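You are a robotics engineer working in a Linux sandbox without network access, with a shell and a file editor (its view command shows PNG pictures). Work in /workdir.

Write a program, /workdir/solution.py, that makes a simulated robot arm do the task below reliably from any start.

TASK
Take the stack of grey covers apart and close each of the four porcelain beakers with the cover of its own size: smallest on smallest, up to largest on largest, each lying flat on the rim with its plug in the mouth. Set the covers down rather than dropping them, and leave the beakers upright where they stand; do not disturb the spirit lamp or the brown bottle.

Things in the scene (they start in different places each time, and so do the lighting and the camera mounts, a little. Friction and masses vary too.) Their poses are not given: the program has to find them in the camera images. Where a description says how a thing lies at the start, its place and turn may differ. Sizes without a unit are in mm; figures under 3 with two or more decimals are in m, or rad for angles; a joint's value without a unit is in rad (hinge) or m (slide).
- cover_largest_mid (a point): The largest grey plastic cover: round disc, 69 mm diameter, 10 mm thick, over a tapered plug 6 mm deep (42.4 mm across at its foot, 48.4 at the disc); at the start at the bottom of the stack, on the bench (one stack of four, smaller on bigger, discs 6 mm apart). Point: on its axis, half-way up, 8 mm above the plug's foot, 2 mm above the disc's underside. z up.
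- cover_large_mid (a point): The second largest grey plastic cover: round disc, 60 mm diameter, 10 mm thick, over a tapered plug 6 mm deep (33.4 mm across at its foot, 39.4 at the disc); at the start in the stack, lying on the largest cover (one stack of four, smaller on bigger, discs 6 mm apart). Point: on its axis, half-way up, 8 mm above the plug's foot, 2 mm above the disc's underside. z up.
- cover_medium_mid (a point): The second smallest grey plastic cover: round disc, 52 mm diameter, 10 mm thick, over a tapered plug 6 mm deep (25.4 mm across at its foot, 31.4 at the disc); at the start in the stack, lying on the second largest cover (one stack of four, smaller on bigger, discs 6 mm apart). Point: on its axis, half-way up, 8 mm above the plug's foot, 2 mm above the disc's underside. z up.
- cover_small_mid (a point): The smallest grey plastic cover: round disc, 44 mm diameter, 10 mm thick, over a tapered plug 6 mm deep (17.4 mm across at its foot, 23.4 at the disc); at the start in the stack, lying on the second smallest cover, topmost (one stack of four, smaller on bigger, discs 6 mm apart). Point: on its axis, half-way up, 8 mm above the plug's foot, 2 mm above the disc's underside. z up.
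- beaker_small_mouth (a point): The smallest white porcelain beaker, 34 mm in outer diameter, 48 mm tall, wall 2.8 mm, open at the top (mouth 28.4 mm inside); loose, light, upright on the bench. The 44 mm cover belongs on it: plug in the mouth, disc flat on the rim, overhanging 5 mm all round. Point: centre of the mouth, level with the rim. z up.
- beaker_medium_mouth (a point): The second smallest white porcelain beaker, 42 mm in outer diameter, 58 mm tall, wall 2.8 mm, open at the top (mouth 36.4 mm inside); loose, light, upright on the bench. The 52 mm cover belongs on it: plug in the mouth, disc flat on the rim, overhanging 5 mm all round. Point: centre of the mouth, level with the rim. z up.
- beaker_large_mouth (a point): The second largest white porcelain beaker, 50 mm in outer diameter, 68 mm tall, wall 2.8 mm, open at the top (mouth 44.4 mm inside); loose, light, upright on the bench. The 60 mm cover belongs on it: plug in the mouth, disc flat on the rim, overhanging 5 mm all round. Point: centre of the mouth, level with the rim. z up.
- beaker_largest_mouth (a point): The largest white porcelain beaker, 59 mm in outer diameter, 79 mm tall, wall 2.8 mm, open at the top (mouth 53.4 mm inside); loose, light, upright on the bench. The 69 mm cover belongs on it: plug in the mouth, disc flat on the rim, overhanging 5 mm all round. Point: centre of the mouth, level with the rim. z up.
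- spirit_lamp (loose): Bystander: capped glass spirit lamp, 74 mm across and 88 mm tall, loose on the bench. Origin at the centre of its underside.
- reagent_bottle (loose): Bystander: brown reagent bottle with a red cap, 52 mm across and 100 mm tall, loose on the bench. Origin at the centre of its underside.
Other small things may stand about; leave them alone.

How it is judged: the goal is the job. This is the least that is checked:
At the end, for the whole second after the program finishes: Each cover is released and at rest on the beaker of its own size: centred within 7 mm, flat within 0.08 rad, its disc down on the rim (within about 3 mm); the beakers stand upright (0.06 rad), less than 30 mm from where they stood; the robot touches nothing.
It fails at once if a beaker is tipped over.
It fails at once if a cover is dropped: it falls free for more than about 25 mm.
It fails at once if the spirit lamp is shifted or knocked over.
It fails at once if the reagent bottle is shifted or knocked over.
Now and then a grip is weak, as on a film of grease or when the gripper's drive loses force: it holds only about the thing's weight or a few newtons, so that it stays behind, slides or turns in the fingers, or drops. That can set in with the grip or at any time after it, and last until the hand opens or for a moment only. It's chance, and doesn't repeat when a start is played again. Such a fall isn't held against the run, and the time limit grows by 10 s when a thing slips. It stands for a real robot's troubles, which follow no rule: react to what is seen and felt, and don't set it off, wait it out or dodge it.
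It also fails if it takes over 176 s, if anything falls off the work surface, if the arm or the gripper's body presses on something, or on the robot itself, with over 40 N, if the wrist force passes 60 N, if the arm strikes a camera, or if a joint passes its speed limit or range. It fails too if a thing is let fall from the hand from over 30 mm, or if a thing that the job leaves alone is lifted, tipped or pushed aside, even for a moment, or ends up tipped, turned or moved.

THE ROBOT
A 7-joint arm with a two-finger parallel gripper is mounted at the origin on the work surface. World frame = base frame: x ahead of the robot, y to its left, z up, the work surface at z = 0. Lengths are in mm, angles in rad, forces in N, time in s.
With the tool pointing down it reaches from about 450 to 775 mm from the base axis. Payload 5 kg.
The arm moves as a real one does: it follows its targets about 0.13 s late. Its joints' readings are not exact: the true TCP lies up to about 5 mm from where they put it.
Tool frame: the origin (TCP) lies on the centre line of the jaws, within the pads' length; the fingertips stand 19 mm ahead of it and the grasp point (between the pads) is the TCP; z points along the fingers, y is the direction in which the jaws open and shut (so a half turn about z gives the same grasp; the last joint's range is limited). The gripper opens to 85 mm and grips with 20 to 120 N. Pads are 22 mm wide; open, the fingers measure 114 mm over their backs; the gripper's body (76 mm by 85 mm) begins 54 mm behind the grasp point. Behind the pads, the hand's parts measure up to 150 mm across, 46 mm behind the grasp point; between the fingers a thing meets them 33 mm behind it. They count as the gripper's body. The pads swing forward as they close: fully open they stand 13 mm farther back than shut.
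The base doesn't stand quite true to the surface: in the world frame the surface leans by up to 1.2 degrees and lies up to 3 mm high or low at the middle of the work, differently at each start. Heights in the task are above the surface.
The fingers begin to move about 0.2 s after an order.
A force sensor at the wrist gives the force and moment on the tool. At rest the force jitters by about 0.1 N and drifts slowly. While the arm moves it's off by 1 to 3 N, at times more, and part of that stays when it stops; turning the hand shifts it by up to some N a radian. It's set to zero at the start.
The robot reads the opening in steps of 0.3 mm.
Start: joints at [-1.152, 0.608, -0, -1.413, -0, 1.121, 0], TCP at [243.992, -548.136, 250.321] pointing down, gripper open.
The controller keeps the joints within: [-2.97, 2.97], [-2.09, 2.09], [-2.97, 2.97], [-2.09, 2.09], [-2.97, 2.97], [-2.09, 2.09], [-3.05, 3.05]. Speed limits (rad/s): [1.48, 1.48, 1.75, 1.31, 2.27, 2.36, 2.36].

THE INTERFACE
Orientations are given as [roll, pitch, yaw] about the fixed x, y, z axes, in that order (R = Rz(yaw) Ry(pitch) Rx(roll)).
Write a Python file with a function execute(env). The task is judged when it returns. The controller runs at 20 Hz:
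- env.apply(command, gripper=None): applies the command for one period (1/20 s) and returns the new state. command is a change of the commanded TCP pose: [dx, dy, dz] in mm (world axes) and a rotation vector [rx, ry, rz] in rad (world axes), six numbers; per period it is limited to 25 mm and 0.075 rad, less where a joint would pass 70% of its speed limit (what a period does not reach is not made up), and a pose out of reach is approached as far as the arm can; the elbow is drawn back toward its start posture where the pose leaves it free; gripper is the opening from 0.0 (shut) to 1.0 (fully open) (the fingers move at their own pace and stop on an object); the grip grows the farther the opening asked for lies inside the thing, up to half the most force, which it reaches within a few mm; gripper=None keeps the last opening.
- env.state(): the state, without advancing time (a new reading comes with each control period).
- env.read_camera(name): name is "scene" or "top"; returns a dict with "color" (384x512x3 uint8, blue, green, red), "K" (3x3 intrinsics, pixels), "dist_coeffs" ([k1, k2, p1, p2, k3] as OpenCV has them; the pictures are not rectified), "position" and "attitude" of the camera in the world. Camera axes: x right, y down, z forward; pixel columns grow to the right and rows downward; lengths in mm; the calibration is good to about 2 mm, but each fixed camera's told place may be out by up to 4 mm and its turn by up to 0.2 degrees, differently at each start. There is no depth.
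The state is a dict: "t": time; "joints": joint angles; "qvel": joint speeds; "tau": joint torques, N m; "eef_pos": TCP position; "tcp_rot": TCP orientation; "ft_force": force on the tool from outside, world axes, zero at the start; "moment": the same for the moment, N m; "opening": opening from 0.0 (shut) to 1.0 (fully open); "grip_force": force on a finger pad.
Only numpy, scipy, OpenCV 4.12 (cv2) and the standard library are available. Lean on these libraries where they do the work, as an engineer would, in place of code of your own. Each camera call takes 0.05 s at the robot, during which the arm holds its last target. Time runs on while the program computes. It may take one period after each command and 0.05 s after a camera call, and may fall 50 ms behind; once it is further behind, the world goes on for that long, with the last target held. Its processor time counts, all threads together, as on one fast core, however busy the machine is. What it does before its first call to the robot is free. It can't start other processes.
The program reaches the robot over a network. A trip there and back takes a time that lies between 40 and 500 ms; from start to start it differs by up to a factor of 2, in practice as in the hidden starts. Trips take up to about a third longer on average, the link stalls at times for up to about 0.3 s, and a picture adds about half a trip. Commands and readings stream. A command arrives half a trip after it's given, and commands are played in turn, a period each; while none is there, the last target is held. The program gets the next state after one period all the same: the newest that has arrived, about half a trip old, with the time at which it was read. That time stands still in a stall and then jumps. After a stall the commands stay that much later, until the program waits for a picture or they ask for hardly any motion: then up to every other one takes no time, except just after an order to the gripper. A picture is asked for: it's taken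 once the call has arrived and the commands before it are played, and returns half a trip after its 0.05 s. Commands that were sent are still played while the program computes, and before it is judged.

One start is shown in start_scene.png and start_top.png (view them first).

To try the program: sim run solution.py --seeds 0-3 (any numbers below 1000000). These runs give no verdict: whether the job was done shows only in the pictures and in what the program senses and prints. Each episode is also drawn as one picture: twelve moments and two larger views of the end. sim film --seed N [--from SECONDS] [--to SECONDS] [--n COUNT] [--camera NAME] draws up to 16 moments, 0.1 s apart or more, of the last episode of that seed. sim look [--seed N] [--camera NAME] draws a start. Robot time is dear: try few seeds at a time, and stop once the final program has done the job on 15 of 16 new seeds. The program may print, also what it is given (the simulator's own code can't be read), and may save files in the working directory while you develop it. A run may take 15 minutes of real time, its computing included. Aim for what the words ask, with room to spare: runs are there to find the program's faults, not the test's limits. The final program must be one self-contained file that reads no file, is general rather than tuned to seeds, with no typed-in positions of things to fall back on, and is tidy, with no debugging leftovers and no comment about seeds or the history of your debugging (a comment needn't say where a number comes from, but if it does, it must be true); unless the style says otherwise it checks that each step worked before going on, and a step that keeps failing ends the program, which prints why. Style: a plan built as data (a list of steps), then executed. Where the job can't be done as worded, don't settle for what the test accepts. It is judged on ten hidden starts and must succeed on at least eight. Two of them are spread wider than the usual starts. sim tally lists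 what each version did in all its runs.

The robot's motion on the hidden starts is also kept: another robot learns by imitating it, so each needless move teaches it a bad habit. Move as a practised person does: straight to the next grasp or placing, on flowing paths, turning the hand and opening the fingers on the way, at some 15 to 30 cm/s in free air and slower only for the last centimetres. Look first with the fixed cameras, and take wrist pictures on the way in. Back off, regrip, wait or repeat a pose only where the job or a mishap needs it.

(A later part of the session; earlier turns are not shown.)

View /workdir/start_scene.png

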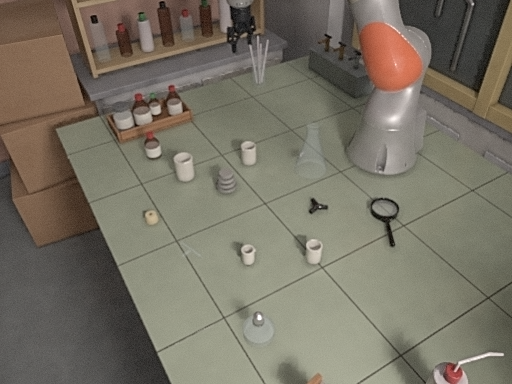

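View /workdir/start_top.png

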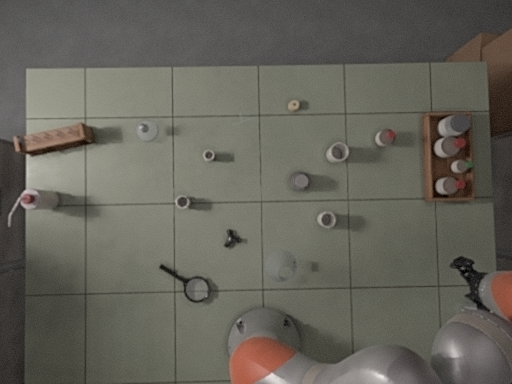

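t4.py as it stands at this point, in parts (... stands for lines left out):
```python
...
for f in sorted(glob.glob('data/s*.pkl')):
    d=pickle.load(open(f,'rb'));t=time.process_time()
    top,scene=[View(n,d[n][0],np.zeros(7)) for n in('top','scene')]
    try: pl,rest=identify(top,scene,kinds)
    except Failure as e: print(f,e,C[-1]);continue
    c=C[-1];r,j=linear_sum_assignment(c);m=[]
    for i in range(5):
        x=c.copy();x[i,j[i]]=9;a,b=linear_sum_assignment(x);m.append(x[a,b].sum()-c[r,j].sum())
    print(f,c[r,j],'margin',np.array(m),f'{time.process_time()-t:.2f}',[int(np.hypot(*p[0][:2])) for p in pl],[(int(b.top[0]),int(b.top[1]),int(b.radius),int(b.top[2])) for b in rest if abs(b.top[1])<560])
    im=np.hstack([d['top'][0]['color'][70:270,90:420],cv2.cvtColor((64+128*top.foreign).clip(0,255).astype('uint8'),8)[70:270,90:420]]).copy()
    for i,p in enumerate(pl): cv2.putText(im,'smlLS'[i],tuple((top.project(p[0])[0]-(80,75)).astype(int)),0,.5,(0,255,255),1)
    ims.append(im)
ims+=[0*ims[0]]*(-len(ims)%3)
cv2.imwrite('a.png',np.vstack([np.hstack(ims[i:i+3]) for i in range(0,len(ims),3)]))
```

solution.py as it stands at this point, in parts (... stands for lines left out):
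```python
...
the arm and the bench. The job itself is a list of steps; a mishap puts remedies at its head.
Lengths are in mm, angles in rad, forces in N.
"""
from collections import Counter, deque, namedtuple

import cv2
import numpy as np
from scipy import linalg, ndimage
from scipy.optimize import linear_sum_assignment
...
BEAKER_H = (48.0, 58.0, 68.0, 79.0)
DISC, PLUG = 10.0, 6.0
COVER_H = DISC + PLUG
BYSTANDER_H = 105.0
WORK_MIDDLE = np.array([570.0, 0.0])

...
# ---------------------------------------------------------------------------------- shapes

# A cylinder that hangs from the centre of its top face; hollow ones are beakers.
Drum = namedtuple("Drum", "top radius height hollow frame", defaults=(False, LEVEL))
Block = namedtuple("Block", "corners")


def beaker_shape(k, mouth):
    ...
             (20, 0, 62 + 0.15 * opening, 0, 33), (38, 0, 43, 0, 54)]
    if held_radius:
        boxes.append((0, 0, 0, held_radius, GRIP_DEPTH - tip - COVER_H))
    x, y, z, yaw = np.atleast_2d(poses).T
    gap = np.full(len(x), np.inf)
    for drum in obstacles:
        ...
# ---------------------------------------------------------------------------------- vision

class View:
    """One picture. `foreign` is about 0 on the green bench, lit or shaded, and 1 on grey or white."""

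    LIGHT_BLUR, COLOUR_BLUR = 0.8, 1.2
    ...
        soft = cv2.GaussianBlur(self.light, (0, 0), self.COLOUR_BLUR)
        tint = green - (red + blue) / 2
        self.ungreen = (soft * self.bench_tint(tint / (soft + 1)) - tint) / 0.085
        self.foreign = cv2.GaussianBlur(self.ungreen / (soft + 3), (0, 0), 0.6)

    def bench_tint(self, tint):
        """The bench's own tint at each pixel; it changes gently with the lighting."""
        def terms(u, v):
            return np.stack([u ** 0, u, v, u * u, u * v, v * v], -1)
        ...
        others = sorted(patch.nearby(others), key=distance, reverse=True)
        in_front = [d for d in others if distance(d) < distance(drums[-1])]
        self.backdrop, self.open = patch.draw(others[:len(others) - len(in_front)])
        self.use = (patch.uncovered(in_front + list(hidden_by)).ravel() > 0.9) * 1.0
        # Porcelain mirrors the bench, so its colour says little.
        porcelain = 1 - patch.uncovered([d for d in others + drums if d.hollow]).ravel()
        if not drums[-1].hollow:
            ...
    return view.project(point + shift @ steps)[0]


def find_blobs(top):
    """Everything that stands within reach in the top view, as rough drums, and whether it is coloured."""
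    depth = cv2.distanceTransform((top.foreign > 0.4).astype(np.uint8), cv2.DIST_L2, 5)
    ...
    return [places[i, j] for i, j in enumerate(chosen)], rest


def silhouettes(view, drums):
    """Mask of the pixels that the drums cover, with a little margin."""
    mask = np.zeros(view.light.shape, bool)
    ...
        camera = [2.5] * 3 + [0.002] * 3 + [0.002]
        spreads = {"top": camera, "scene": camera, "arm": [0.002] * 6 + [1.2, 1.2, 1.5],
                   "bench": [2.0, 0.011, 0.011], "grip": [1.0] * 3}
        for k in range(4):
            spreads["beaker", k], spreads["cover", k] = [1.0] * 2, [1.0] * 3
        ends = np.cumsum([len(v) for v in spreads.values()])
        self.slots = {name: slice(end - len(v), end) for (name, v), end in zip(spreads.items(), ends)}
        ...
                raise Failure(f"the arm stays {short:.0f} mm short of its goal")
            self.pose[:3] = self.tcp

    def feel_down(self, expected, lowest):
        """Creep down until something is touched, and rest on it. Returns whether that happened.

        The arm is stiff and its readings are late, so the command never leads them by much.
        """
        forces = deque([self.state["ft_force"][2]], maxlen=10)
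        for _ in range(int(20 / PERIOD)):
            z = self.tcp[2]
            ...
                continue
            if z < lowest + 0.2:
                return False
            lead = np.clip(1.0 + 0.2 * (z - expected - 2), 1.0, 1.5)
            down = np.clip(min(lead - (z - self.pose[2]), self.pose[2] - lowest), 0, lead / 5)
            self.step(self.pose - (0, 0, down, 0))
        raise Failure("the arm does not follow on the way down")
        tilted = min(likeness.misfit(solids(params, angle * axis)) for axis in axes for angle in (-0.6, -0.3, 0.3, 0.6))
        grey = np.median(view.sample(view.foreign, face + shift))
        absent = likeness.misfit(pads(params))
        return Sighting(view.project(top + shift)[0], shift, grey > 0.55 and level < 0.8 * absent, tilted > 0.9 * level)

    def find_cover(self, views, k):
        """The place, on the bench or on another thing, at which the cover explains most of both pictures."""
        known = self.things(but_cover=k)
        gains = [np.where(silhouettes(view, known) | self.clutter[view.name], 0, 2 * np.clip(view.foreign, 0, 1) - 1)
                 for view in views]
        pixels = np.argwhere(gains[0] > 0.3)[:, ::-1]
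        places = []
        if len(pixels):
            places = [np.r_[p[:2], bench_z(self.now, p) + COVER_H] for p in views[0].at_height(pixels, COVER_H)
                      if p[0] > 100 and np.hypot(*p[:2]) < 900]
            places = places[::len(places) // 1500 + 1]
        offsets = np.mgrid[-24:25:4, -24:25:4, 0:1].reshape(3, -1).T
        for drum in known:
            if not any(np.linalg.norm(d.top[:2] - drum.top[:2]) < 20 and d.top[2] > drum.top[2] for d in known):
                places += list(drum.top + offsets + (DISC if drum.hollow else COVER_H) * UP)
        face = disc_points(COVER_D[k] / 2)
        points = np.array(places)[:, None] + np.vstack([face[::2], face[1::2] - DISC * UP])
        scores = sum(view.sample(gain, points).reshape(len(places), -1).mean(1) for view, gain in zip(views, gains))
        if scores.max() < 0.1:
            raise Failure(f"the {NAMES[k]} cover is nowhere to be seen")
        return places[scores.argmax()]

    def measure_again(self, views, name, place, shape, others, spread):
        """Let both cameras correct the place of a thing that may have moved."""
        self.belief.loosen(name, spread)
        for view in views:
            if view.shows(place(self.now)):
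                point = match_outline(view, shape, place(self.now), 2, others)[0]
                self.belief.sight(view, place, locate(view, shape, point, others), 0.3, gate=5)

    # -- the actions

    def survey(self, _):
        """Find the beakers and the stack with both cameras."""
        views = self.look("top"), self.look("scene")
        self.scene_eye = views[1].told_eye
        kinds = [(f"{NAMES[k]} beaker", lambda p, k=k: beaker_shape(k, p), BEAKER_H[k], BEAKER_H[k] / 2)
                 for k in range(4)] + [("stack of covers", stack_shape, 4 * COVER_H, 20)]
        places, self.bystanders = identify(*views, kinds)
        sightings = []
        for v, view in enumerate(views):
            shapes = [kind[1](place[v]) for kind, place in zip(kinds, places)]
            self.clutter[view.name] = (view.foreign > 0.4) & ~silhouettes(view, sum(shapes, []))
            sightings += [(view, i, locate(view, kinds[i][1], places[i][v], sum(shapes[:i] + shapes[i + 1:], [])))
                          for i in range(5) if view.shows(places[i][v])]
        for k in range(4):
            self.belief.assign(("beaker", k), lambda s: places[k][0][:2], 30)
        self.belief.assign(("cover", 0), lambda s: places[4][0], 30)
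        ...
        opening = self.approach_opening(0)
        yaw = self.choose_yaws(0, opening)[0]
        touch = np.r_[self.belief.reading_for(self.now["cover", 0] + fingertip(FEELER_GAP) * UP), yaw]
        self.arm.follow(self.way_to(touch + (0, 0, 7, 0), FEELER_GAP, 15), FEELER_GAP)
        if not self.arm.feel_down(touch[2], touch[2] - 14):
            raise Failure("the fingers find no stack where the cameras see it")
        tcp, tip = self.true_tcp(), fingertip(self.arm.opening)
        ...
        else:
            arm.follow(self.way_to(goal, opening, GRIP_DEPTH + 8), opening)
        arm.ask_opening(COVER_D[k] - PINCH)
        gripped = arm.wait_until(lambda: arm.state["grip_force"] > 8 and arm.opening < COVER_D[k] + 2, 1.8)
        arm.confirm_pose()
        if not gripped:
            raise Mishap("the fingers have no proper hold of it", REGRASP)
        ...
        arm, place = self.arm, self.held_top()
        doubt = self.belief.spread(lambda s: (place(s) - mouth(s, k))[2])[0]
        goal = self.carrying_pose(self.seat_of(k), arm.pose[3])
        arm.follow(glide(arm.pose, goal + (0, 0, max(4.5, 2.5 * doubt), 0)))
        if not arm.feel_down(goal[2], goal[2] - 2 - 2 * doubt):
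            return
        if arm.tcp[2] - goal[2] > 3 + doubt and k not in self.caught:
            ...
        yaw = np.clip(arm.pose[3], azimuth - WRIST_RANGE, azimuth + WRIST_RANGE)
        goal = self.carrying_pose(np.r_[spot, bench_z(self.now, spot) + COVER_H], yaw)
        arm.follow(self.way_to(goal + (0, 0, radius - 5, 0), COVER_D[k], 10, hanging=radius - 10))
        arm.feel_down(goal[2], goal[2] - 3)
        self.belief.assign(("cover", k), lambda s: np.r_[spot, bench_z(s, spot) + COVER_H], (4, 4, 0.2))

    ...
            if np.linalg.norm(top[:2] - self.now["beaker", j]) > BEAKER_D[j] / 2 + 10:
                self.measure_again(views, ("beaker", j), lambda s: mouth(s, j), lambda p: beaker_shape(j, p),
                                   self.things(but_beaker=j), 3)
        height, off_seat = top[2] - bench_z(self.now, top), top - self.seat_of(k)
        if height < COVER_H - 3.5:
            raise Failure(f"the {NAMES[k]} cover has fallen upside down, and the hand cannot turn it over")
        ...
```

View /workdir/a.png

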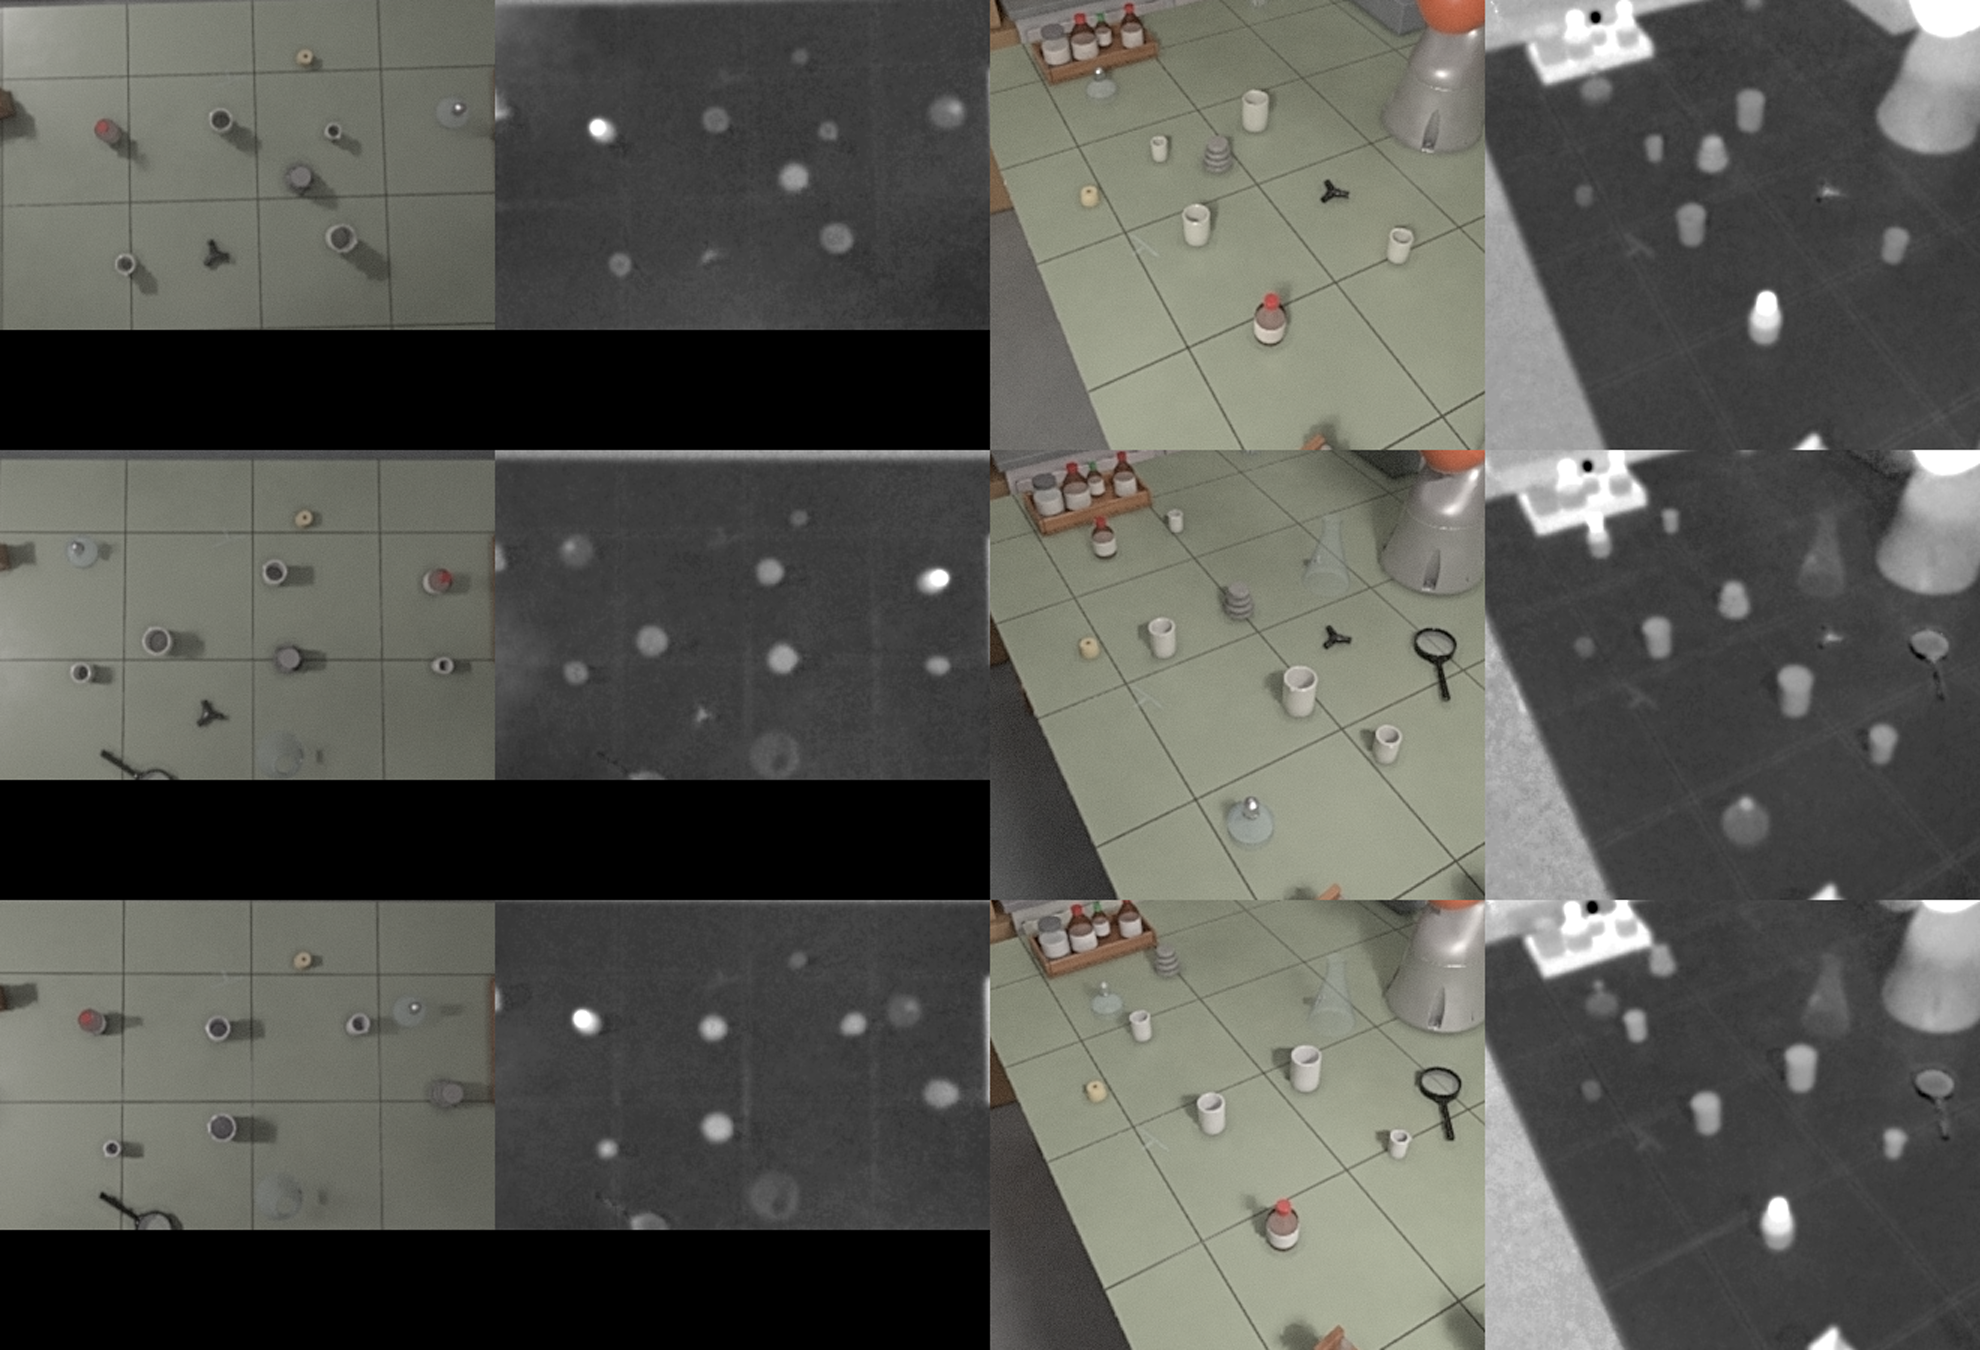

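```bash
cd /workdir; cat > ed.py <<'E'
s=open('solution.py').read()
def rep(a,b):
    global s
    assert s.count(a)==1,(s.count(a),a)
    s=s.replace(a,b)
def between(a,b,new):
    global s
    i=s.index(a);j=s.index(b,i);s=s[:i]+new+s[j:]
def save(): open('solution.py','w').write(s)
E
python3 - <<'E'
from ed import *
rep('''        self.foreign = cv2.GaussianBlur(self.ungreen / (soft + 3), (0, 0), 0.6)
''','''        foreign = cv2.GaussianBlur(self.ungreen / (soft + 3), (0, 0), 0.6)
        self.coloured = ndimage.maximum_filter((foreign > 2.2) & (soft > 35), 5)
        self.foreign = np.where(self.coloured, 0, np.minimum(foreign, 1.4))
''')
rep('''"""One picture. `foreign` is about 0 on the green bench, lit or shaded, and 1 on grey or white."""''',
'''"""One picture. `foreign` is about 0 on the green bench, lit or shaded, and up to 1 on grey or white."""''')
rep('''        self.use = (patch.uncovered(in_front + list(hidden_by)).ravel() > 0.9) * 1.0
''','''        self.use = ((patch.uncovered(in_front + list(hidden_by)) > 0.9) & ~view.coloured[patch.window]).ravel() * 1.0
''')
between("def find_blobs","def silhouettes",'''def standing(view):
    """Mask of all that is not bench: it differs from its surroundings in tint, or is brighter."""
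    def above_surroundings(image):
        image = cv2.GaussianBlur(image, (0, 0), 0.7)
        return image - cv2.blur(cv2.morphologyEx(image, cv2.MORPH_OPEN, np.ones((29, 29))), (15, 15))

    tint = above_surroundings(view.foreign)
    mask = (tint > 0.2) & (tint > 0.4 * ndimage.maximum_filter(tint, 7))
    mask |= view.light > 1.2 * cv2.medianBlur(view.light.astype(np.uint8), 31)
    return ndimage.binary_opening(ndimage.binary_fill_holes(mask | view.coloured), np.ones((3, 3)))


def find_blobs(top):
    """The grey or white things within reach in the top view, as rough drums."""
    depth = cv2.distanceTransform(top.standing.astype(np.uint8), cv2.DIST_L2, 5)
    soft = cv2.GaussianBlur(depth, (0, 0), 1)
    peaks = (soft == ndimage.maximum_filter(soft, 9)) & (depth > 3) & ~ndimage.maximum_filter(top.coloured, 7)
    blobs = []
    for row, column in np.argwhere(peaks):
        middle = top.at_height([column, row], 35)[0]
        radius = depth[row, column] * np.linalg.norm(top.pixel_steps(middle)[0])
        if (middle[0] > 150 and 350 < np.hypot(*middle[:2]) < 830 and radius < 50
                and all(np.linalg.norm(middle[:2] - blob.top[:2]) > 25 for blob in blobs)):
            height = min(2.7 * radius, 80.0)
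            blobs.append(Drum(np.r_[middle[:2], height], radius, height))
    return blobs


def looks_hollow(top, drum):
    """Whether the top view shows a bright rim around a darker mouth at the drum's top."""
    turns = np.arange(24) * np.pi / 12
    ring = np.c_[np.cos(turns), np.sin(turns), 0 * turns]
    rim = np.max([top.sample(top.light, drum.top + (drum.radius + d) * ring) for d in (-5, -2, 1)], axis=0)
    return np.percentile(rim, 25) > 1.15 * np.median(top.sample(top.light, drum.top + disc_points(drum.radius / 2)))


def identify(top, scene, kinds):
    """Give each kind (name, shape, height, height of its bulk) the blob that suits it in both views.

    Returns each kind's top as each of the two views places it.
    """
    blobs = find_blobs(top)
    if len(blobs) < len(kinds):
        raise Failure("the top camera shows too few things on the bench")
    cost, places = np.zeros((len(kinds), len(blobs))), {}
    for j, blob in enumerate(blobs):
        pixel = top.project(np.r_[blob.top[:2], 35])
        neighbours = [other for other in blobs if other is not blob]
        for i, (_, shape, height, bulk) in enumerate(kinds):
            above, top_cost = match_outline(top, shape, top.at_height(pixel, bulk)[0] + (height - bulk) * UP, 2)
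            aslant, scene_cost = above, 0.2
            if scene.shows(above):
                aslant, scene_cost = match_outline(scene, shape, above, 7, neighbours)
            uppermost = shape(above)[-1]
            cost[i, j] = top_cost + scene_cost + 0.25 * (looks_hollow(top, uppermost) != uppermost.hollow)
            places[i, j] = above, aslant
    chosen = linear_sum_assignment(cost)[1]
    for i, j in enumerate(chosen):
        if cost[i, j] > 0.6:
            raise Failure(f"the {kinds[i][0]} is not to be seen")
    return [places[i, j] for i, j in enumerate(chosen)]


def as_obstacles(top, mask):
    """Thin posts over all that the mask shows in the top view; the stout things are taken to be tall."""
    labels, count = ndimage.label(mask)
    stoutness = ndimage.maximum(ndimage.distance_transform_edt(mask), labels, np.arange(count + 1))[labels]
    rows, columns = 3 * np.argwhere(stoutness[::3, ::3] > 2).T
    posts = []
    for place, stout in zip(top.at_height(np.c_[columns, rows], 40), stoutness[rows, columns]):
        if place[0] > 150 and 330 < np.hypot(*place[:2]) < 900:
            height = TALL_BYSTANDER if stout > 6.5 else LOW_BYSTANDER
            posts.append(Drum(np.r_[place[:2], height], 8.0, height))
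    return posts


''')
rep("BYSTANDER_H = 105.0","TALL_BYSTANDER, LOW_BYSTANDER = 105.0, 40.0")
rep('''    def bench_tint(''','''    @cached_property
    def standing(self):
        """Mask of all that is not bench: it differs from its surroundings in tint, or is brighter."""
        tint = cv2.GaussianBlur(self.foreign, (0, 0), 0.7)
        tint -= cv2.blur(cv2.morphologyEx(tint, cv2.MORPH_OPEN, np.ones((29, 29))), (15, 15))
        mask = (tint > 0.2) & (tint > 0.4 * ndimage.maximum_filter(tint, 7))
        mask |= self.light > 1.2 * cv2.medianBlur(self.light.astype(np.uint8), 31)
        return ndimage.binary_opening(ndimage.binary_fill_holes(mask | self.coloured), np.ones((3, 3)))

    def bench_tint(''')
between("def standing(view)","def find_blobs","")
rep("import cv2\n","import cv2\n");rep("namedtuple\n\n","namedtuple\nfrom functools import cached_property\n\n")
rep("places, self.bystanders = identify","places = identify")
rep("(view.foreign > 0.4) & ~silhouettes(view, sum(shapes, []))","view.standing & ~silhouettes(view, sum(shapes, []))")
rep('''        for k in range(4):
            self.belief.assign(("beaker", k)''','''        self.bystanders = as_obstacles(views[0], self.clutter["top"])
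        for k in range(4):
            self.belief.assign(("beaker", k)''')
between("    x, y, z, yaw = np.atleast","\n\n# -------",'''    x, y, z, yaw = np.atleast_2d(poses).T[:, :, None]
    drums = np.array([(*d.top, d.radius) for d in obstacles])
    drums = drums[np.hypot(drums[:, 0] - x[::10], drums[:, 1] - y[::10]).min(0) < 220]
    dx, dy = drums[:, 0] - x, drums[:, 1] - y
    along, across = np.abs(dx * np.cos(yaw) + dy * np.sin(yaw)), np.abs(dy * np.cos(yaw) - dx * np.sin(yaw))
    gaps = [np.maximum(np.hypot(np.maximum(along - length, 0), across - np.clip(across, inner, outer))
                       - corner - drums[:, 3], z + underside - drums[:, 2])
            for length, inner, outer, corner, underside in boxes]
    return np.min(gaps, axis=(0, 2), initial=100.0)
''')
rep('''    drums = drums[np.hypot(drums[:, 0] - x[::10], drums[:, 1] - y[::10]).min(0) < 220]
''','''    drums = drums[np.hypot(drums[:, 0] - x, drums[:, 1] - y).min(0) < 160]
''')
# creep
between("    def feel_down","        forces = deque",'''    def feel_down(self, lowest):
        """Creep down until something is touched, and rest on it. Returns whether that happened.

        The arm is stiff, more so near its base, and its readings are late. So the command leads
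        them by no more than the arm can give way without pressing hard.
        """
        lead = min(0.95 * (np.hypot(*self.pose[:2]) / 470) ** 1.3, 1.4)
''')
rep("            lead = np.clip(1.0 + 0.2 * (z - expected - 2), 1.0, 1.5)\n","")
rep("feel_down(touch[2], touch","feel_down(touch");rep("feel_down(goal[2], goal[2] - 2","feel_down(goal[2] - 2");rep("feel_down(goal[2], goal[2] - 3","feel_down(goal[2] - 3")
rep("max(4.5, 2.5 * doubt)","max(4.8, 2.5 * doubt)");rep("touch + (0, 0, 7, 0)","touch + (0, 0, 7.5, 0)")
rep('''        gripped = arm.wait_until(lambda: arm.state["grip_force"] > 8 and arm.opening < COVER_D[k] + 2, 1.8)
''','''        gripped = (arm.wait_until(lambda: arm.opening < COVER_D[k] + 1, 1.8)
                   and arm.wait_until(lambda: arm.state["grip_force"] > 8, 0.5))
''')
rep("grey > 0.55 and level < 0.8 * absent","grey > 0.3 and level < 0.85 * absent")
between("    def find_cover","    def measure_again",'''    def find_cover(self, views, k):
        """The place, on the bench or on another thing, at which the cover best explains both pictures."""
        known = self.things(but_cover=k)
        gains = [np.where(silhouettes(view, known) | self.clutter[view.name], 0, np.clip(view.foreign / 0.3 - 1, -1, 1))
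                 for view in views]
        face = disc_points(COVER_D[k] / 2)
        body = np.vstack([face[::2], face[1::2] - DISC * UP])

        def most_promising(places):
            gain = sum(view.sample(g, places[:, None] + body).reshape(len(places), -1) for view, g in zip(views, gains))
            return places[gain.sum(1).argmax()]

        def unexplained(view, place):
            """Misfit with the cover drawn near this place, as a share of the misfit without it."""
            if not view.shows(place):
                return 1.0
            steps, likeness = view.pixel_steps(place), Likeness(view, cover_shape(k, place), known, margin=5)
            shift = likeness.refine(lambda p: cover_shape(k, place + p @ steps), [(0, 0), (0, -1.5), (0, 1.5)])
            return likeness.misfit(cover_shape(k, place + shift @ steps)) / max(likeness.misfit([]), 1e-6)

        offsets = np.mgrid[-20:21:4, -20:21:4, 0:1].reshape(3, -1).T
        groups = [d.top + offsets + (DISC if d.hollow else COVER_H) * UP for d in known
                  if not any(np.linalg.norm(e.top[:2] - d.top[:2]) < 20 and e.top[2] > d.top[2] for e in known)]
        pixels = np.argwhere(gains[0] > 0.3)[:, ::-1]
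        loose = [np.r_[p[:2], bench_z(self.now, p) + COVER_H] for p in views[0].at_height(pixels, COVER_H)
                 if p[0] > 100 and np.hypot(*p[:2]) < 900] if len(pixels) else []
        if loose:
            groups.append(np.array(loose[::len(loose) // 800 + 1]))
        places = [most_promising(group) for group in groups]
        scores = [np.mean([unexplained(view, place) for view in views]) for place in places]
        if min(scores) > 0.88:
            raise Failure(f"the {NAMES[k]} cover is nowhere to be seen")
        return places[np.argmin(scores)]

''')
rep('''        height, off_seat =''','''        if k < 3 and np.linalg.norm(top[:2] - self.now["cover", k + 1][:2]) > COVER_D[k + 1] / 2:
            self.measure_again(views, ("cover", k + 1), lambda s: s["cover", k + 1], lambda p: stack_shape(p, k + 1),
                               [d for d in self.things() if np.linalg.norm(d.top[:2] - self.now["cover", 3][:2]) > 20],
                               (2, 2, 0))
        height, off_seat =''')
save()
t=open('t4.py').read()
t=t.replace("pl,rest=identify","pl=identify").replace(",[(int(b.top[0]),int(b.top[1]),int(b.radius),int(b.top[2])) for b in rest if abs(b.top[1])<560]",",c.shape[1]")
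t=t.replace("(64+128*top.foreign).clip(0,255)","(top.standing*90)").replace("    ims.append(im)","""    for b in as_obstacles(top,top.standing&~silhouettes(top,sum([k[1](p[0]) for k,p in zip(kinds,pl)],[]))):
        u=top.project(np.r_[b.top[:2],40])[0]-(90,70)
        if 0<u[0]<330: cv2.circle(im,tuple((u+(330,0)).astype(int)),1,(0,0,255) if b.top[2]>50 else (0,255,0))
    ims.append(im)""")
open('t4.py','w').write(t)
E
OPENBLAS_NUM_THREADS=1 python3 t4.py
```

View /workdir/a.png

```text
data/s0.pkl [0.05 0.1  0.12 0.08 0.03] margin [0.2  0.2  0.2  0.25 0.21] 0.28 [663, 689, 543, 424, 511] 9
data/s1.pkl [0.07 0.06 0.05 0.04 0.04] margin [0.26 0.18 0.18 0.23 0.42] 0.28 [626, 552, 461, 504, 713] 9
data/s2.pkl [0.05 0.05 0.06 0.04 0.04] margin [0.17 0.17 0.17 0.24 0.5 ] 0.29 [451, 579, 645, 435, 649] 10
data/s3.pkl [0.06 0.06 0.04 0.05 0.03] margin [0.17 0.17 0.22 0.23 0.44] 0.28 [559, 582, 562, 640, 469] 9
data/s4.pkl [0.05 0.04 0.06 0.08 0.04] margin [0.19 0.19 0.2  0.22 0.71] 0.29 [476, 715, 588, 536, 480] 10
data/s5.pkl [0.04 0.04 0.06 0.05 0.04] margin [0.2  0.16 0.16 0.28 0.12] 0.26 [476, 511, 645, 691, 639] 9
data/s6.pkl [0.05 0.08 0.07 0.14 0.13] margin [0.19 0.17 0.17 0.45 0.16] 0.24 [565, 433, 600, 699, 555] 8
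data/s7.pkl [0.16 0.12 0.06 0.05 0.05] margin [0.22 0.23 0.23 0.23 0.46] 0.27 [588, 724, 535, 593, 567] 9
data/s_402341.pkl [0.05 0.06 0.05 0.06 0.08] margin [0.25 0.19 0.18 0.18 0.31] 0.28 [647, 483, 496, 698, 605] 9
data/s_408074.pkl [0.05 0.04 0.04 0.06 0.04] margin [0.21 0.18 0.18 0.18 0.39] 0.28 [711, 528, 551, 573, 715] 9
data/s_408934.pkl [0.05 0.05 0.05 0.05 0.04] margin [0.17 0.17 0.2  0.2  0.34] 0.27 [488, 557, 575, 619, 442] 9
data/s_412853.pkl [0.04 0.06 0.07 0.04 0.07] margin [0.23 0.17 0.17 0.29 0.17] 0.27 [641, 712, 681, 494, 544] 9
data/s_413290.pkl [0.06 0.05 0.06 0.05 0.05] margin [0.2  0.18 0.18 0.24 0.2 ] 0.23 [512, 663, 691, 612, 450] 8
data/s_417194.pkl [0.05 0.05 0.08 0.05 0.05] margin [0.23 0.14 0.14 0.49 0.14] 0.25 [621, 534, 552, 614, 650] 9
data/s_424560.pkl [0.06 0.06 0.06 0.05 0.08] margin [0.24 0.17 0.17 0.2  0.39] 0.23 [695, 524, 517, 668, 519] 8
data/s_427304.pkl [0.06 0.04 0.07 0.05 0.19] margin [0.25 0.17 0.17 0.24 0.2 ] 0.26 [486, 701, 650, 425, 788] 8
data/s_427499.pkl [0.06 0.06 0.05 0.04 0.03] margin [0.25 0.19 0.19 0.25 0.28] 0.31 [545, 526, 624, 520, 519] 9
data/s_427809.pkl [0.05 0.1  0.06 0.08 0.05] margin [0.16 0.16 0.23 0.23 0.44] 0.28 [638, 600, 686, 569, 491] 8
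data/s_429436.pkl [0.15 0.07 0.11 0.16 0.07] margin [0.22 0.22 0.21 0.21 0.19] 0.35 [497, 687, 437, 670, 567] 10
data/s_430329.pkl [0.05 0.05 0.06 0.05 0.04] margin [0.2  0.14 0.14 0.26 0.44] 0.29 [542, 546, 526, 648, 540] 8
data/s_440632.pkl [0.05 0.05 0.03 0.05 0.04] margin [0.26 0.16 0.16 0.25 0.21] 0.31 [552, 455, 613, 656, 642] 9
data/s_442417.pkl [0.1  0.1  0.08 0.05 0.05] margin [0.23 0.23 0.27 0.27 0.45] 0.28 [653, 451, 662, 425, 531] 8
data/s_444961.pkl [0.1  0.03 0.08 0.08 0.04] margin [0.27 0.19 0.19 0.23 0.36] 0.31 [589, 564, 659, 521, 654] 9
data/s_452584.pkl [0.05 0.09 0.05 0.1  0.04] margin [0.15 0.15 0.24 0.42 0.2 ] 0.32 [427, 600, 597, 620, 450] 9
data/s_455254.pkl [0.06 0.06 0.04 0.05 0.03] margin [0.16 0.16 0.24 0.24 0.13] 0.33 [487, 563, 621, 575, 561] 9
data/s_464002.pkl [0.05 0.05 0.04 0.05 0.05] margin [0.21 0.16 0.16 0.18 0.23] 0.33 [643, 431, 601, 677, 587] 9
data/s_468558.pkl [0.08 0.04 0.08 0.18 0.06] margin [0.23 0.19 0.16 0.13 0.32] 0.33 [629, 682, 646, 657, 534] 9
data/s_469455.pkl [0.07 0.04 0.08 0.07 0.05] margin [0.18 0.18 0.31 0.31 0.45] 0.29 [628, 623, 668, 513, 461] 8
```

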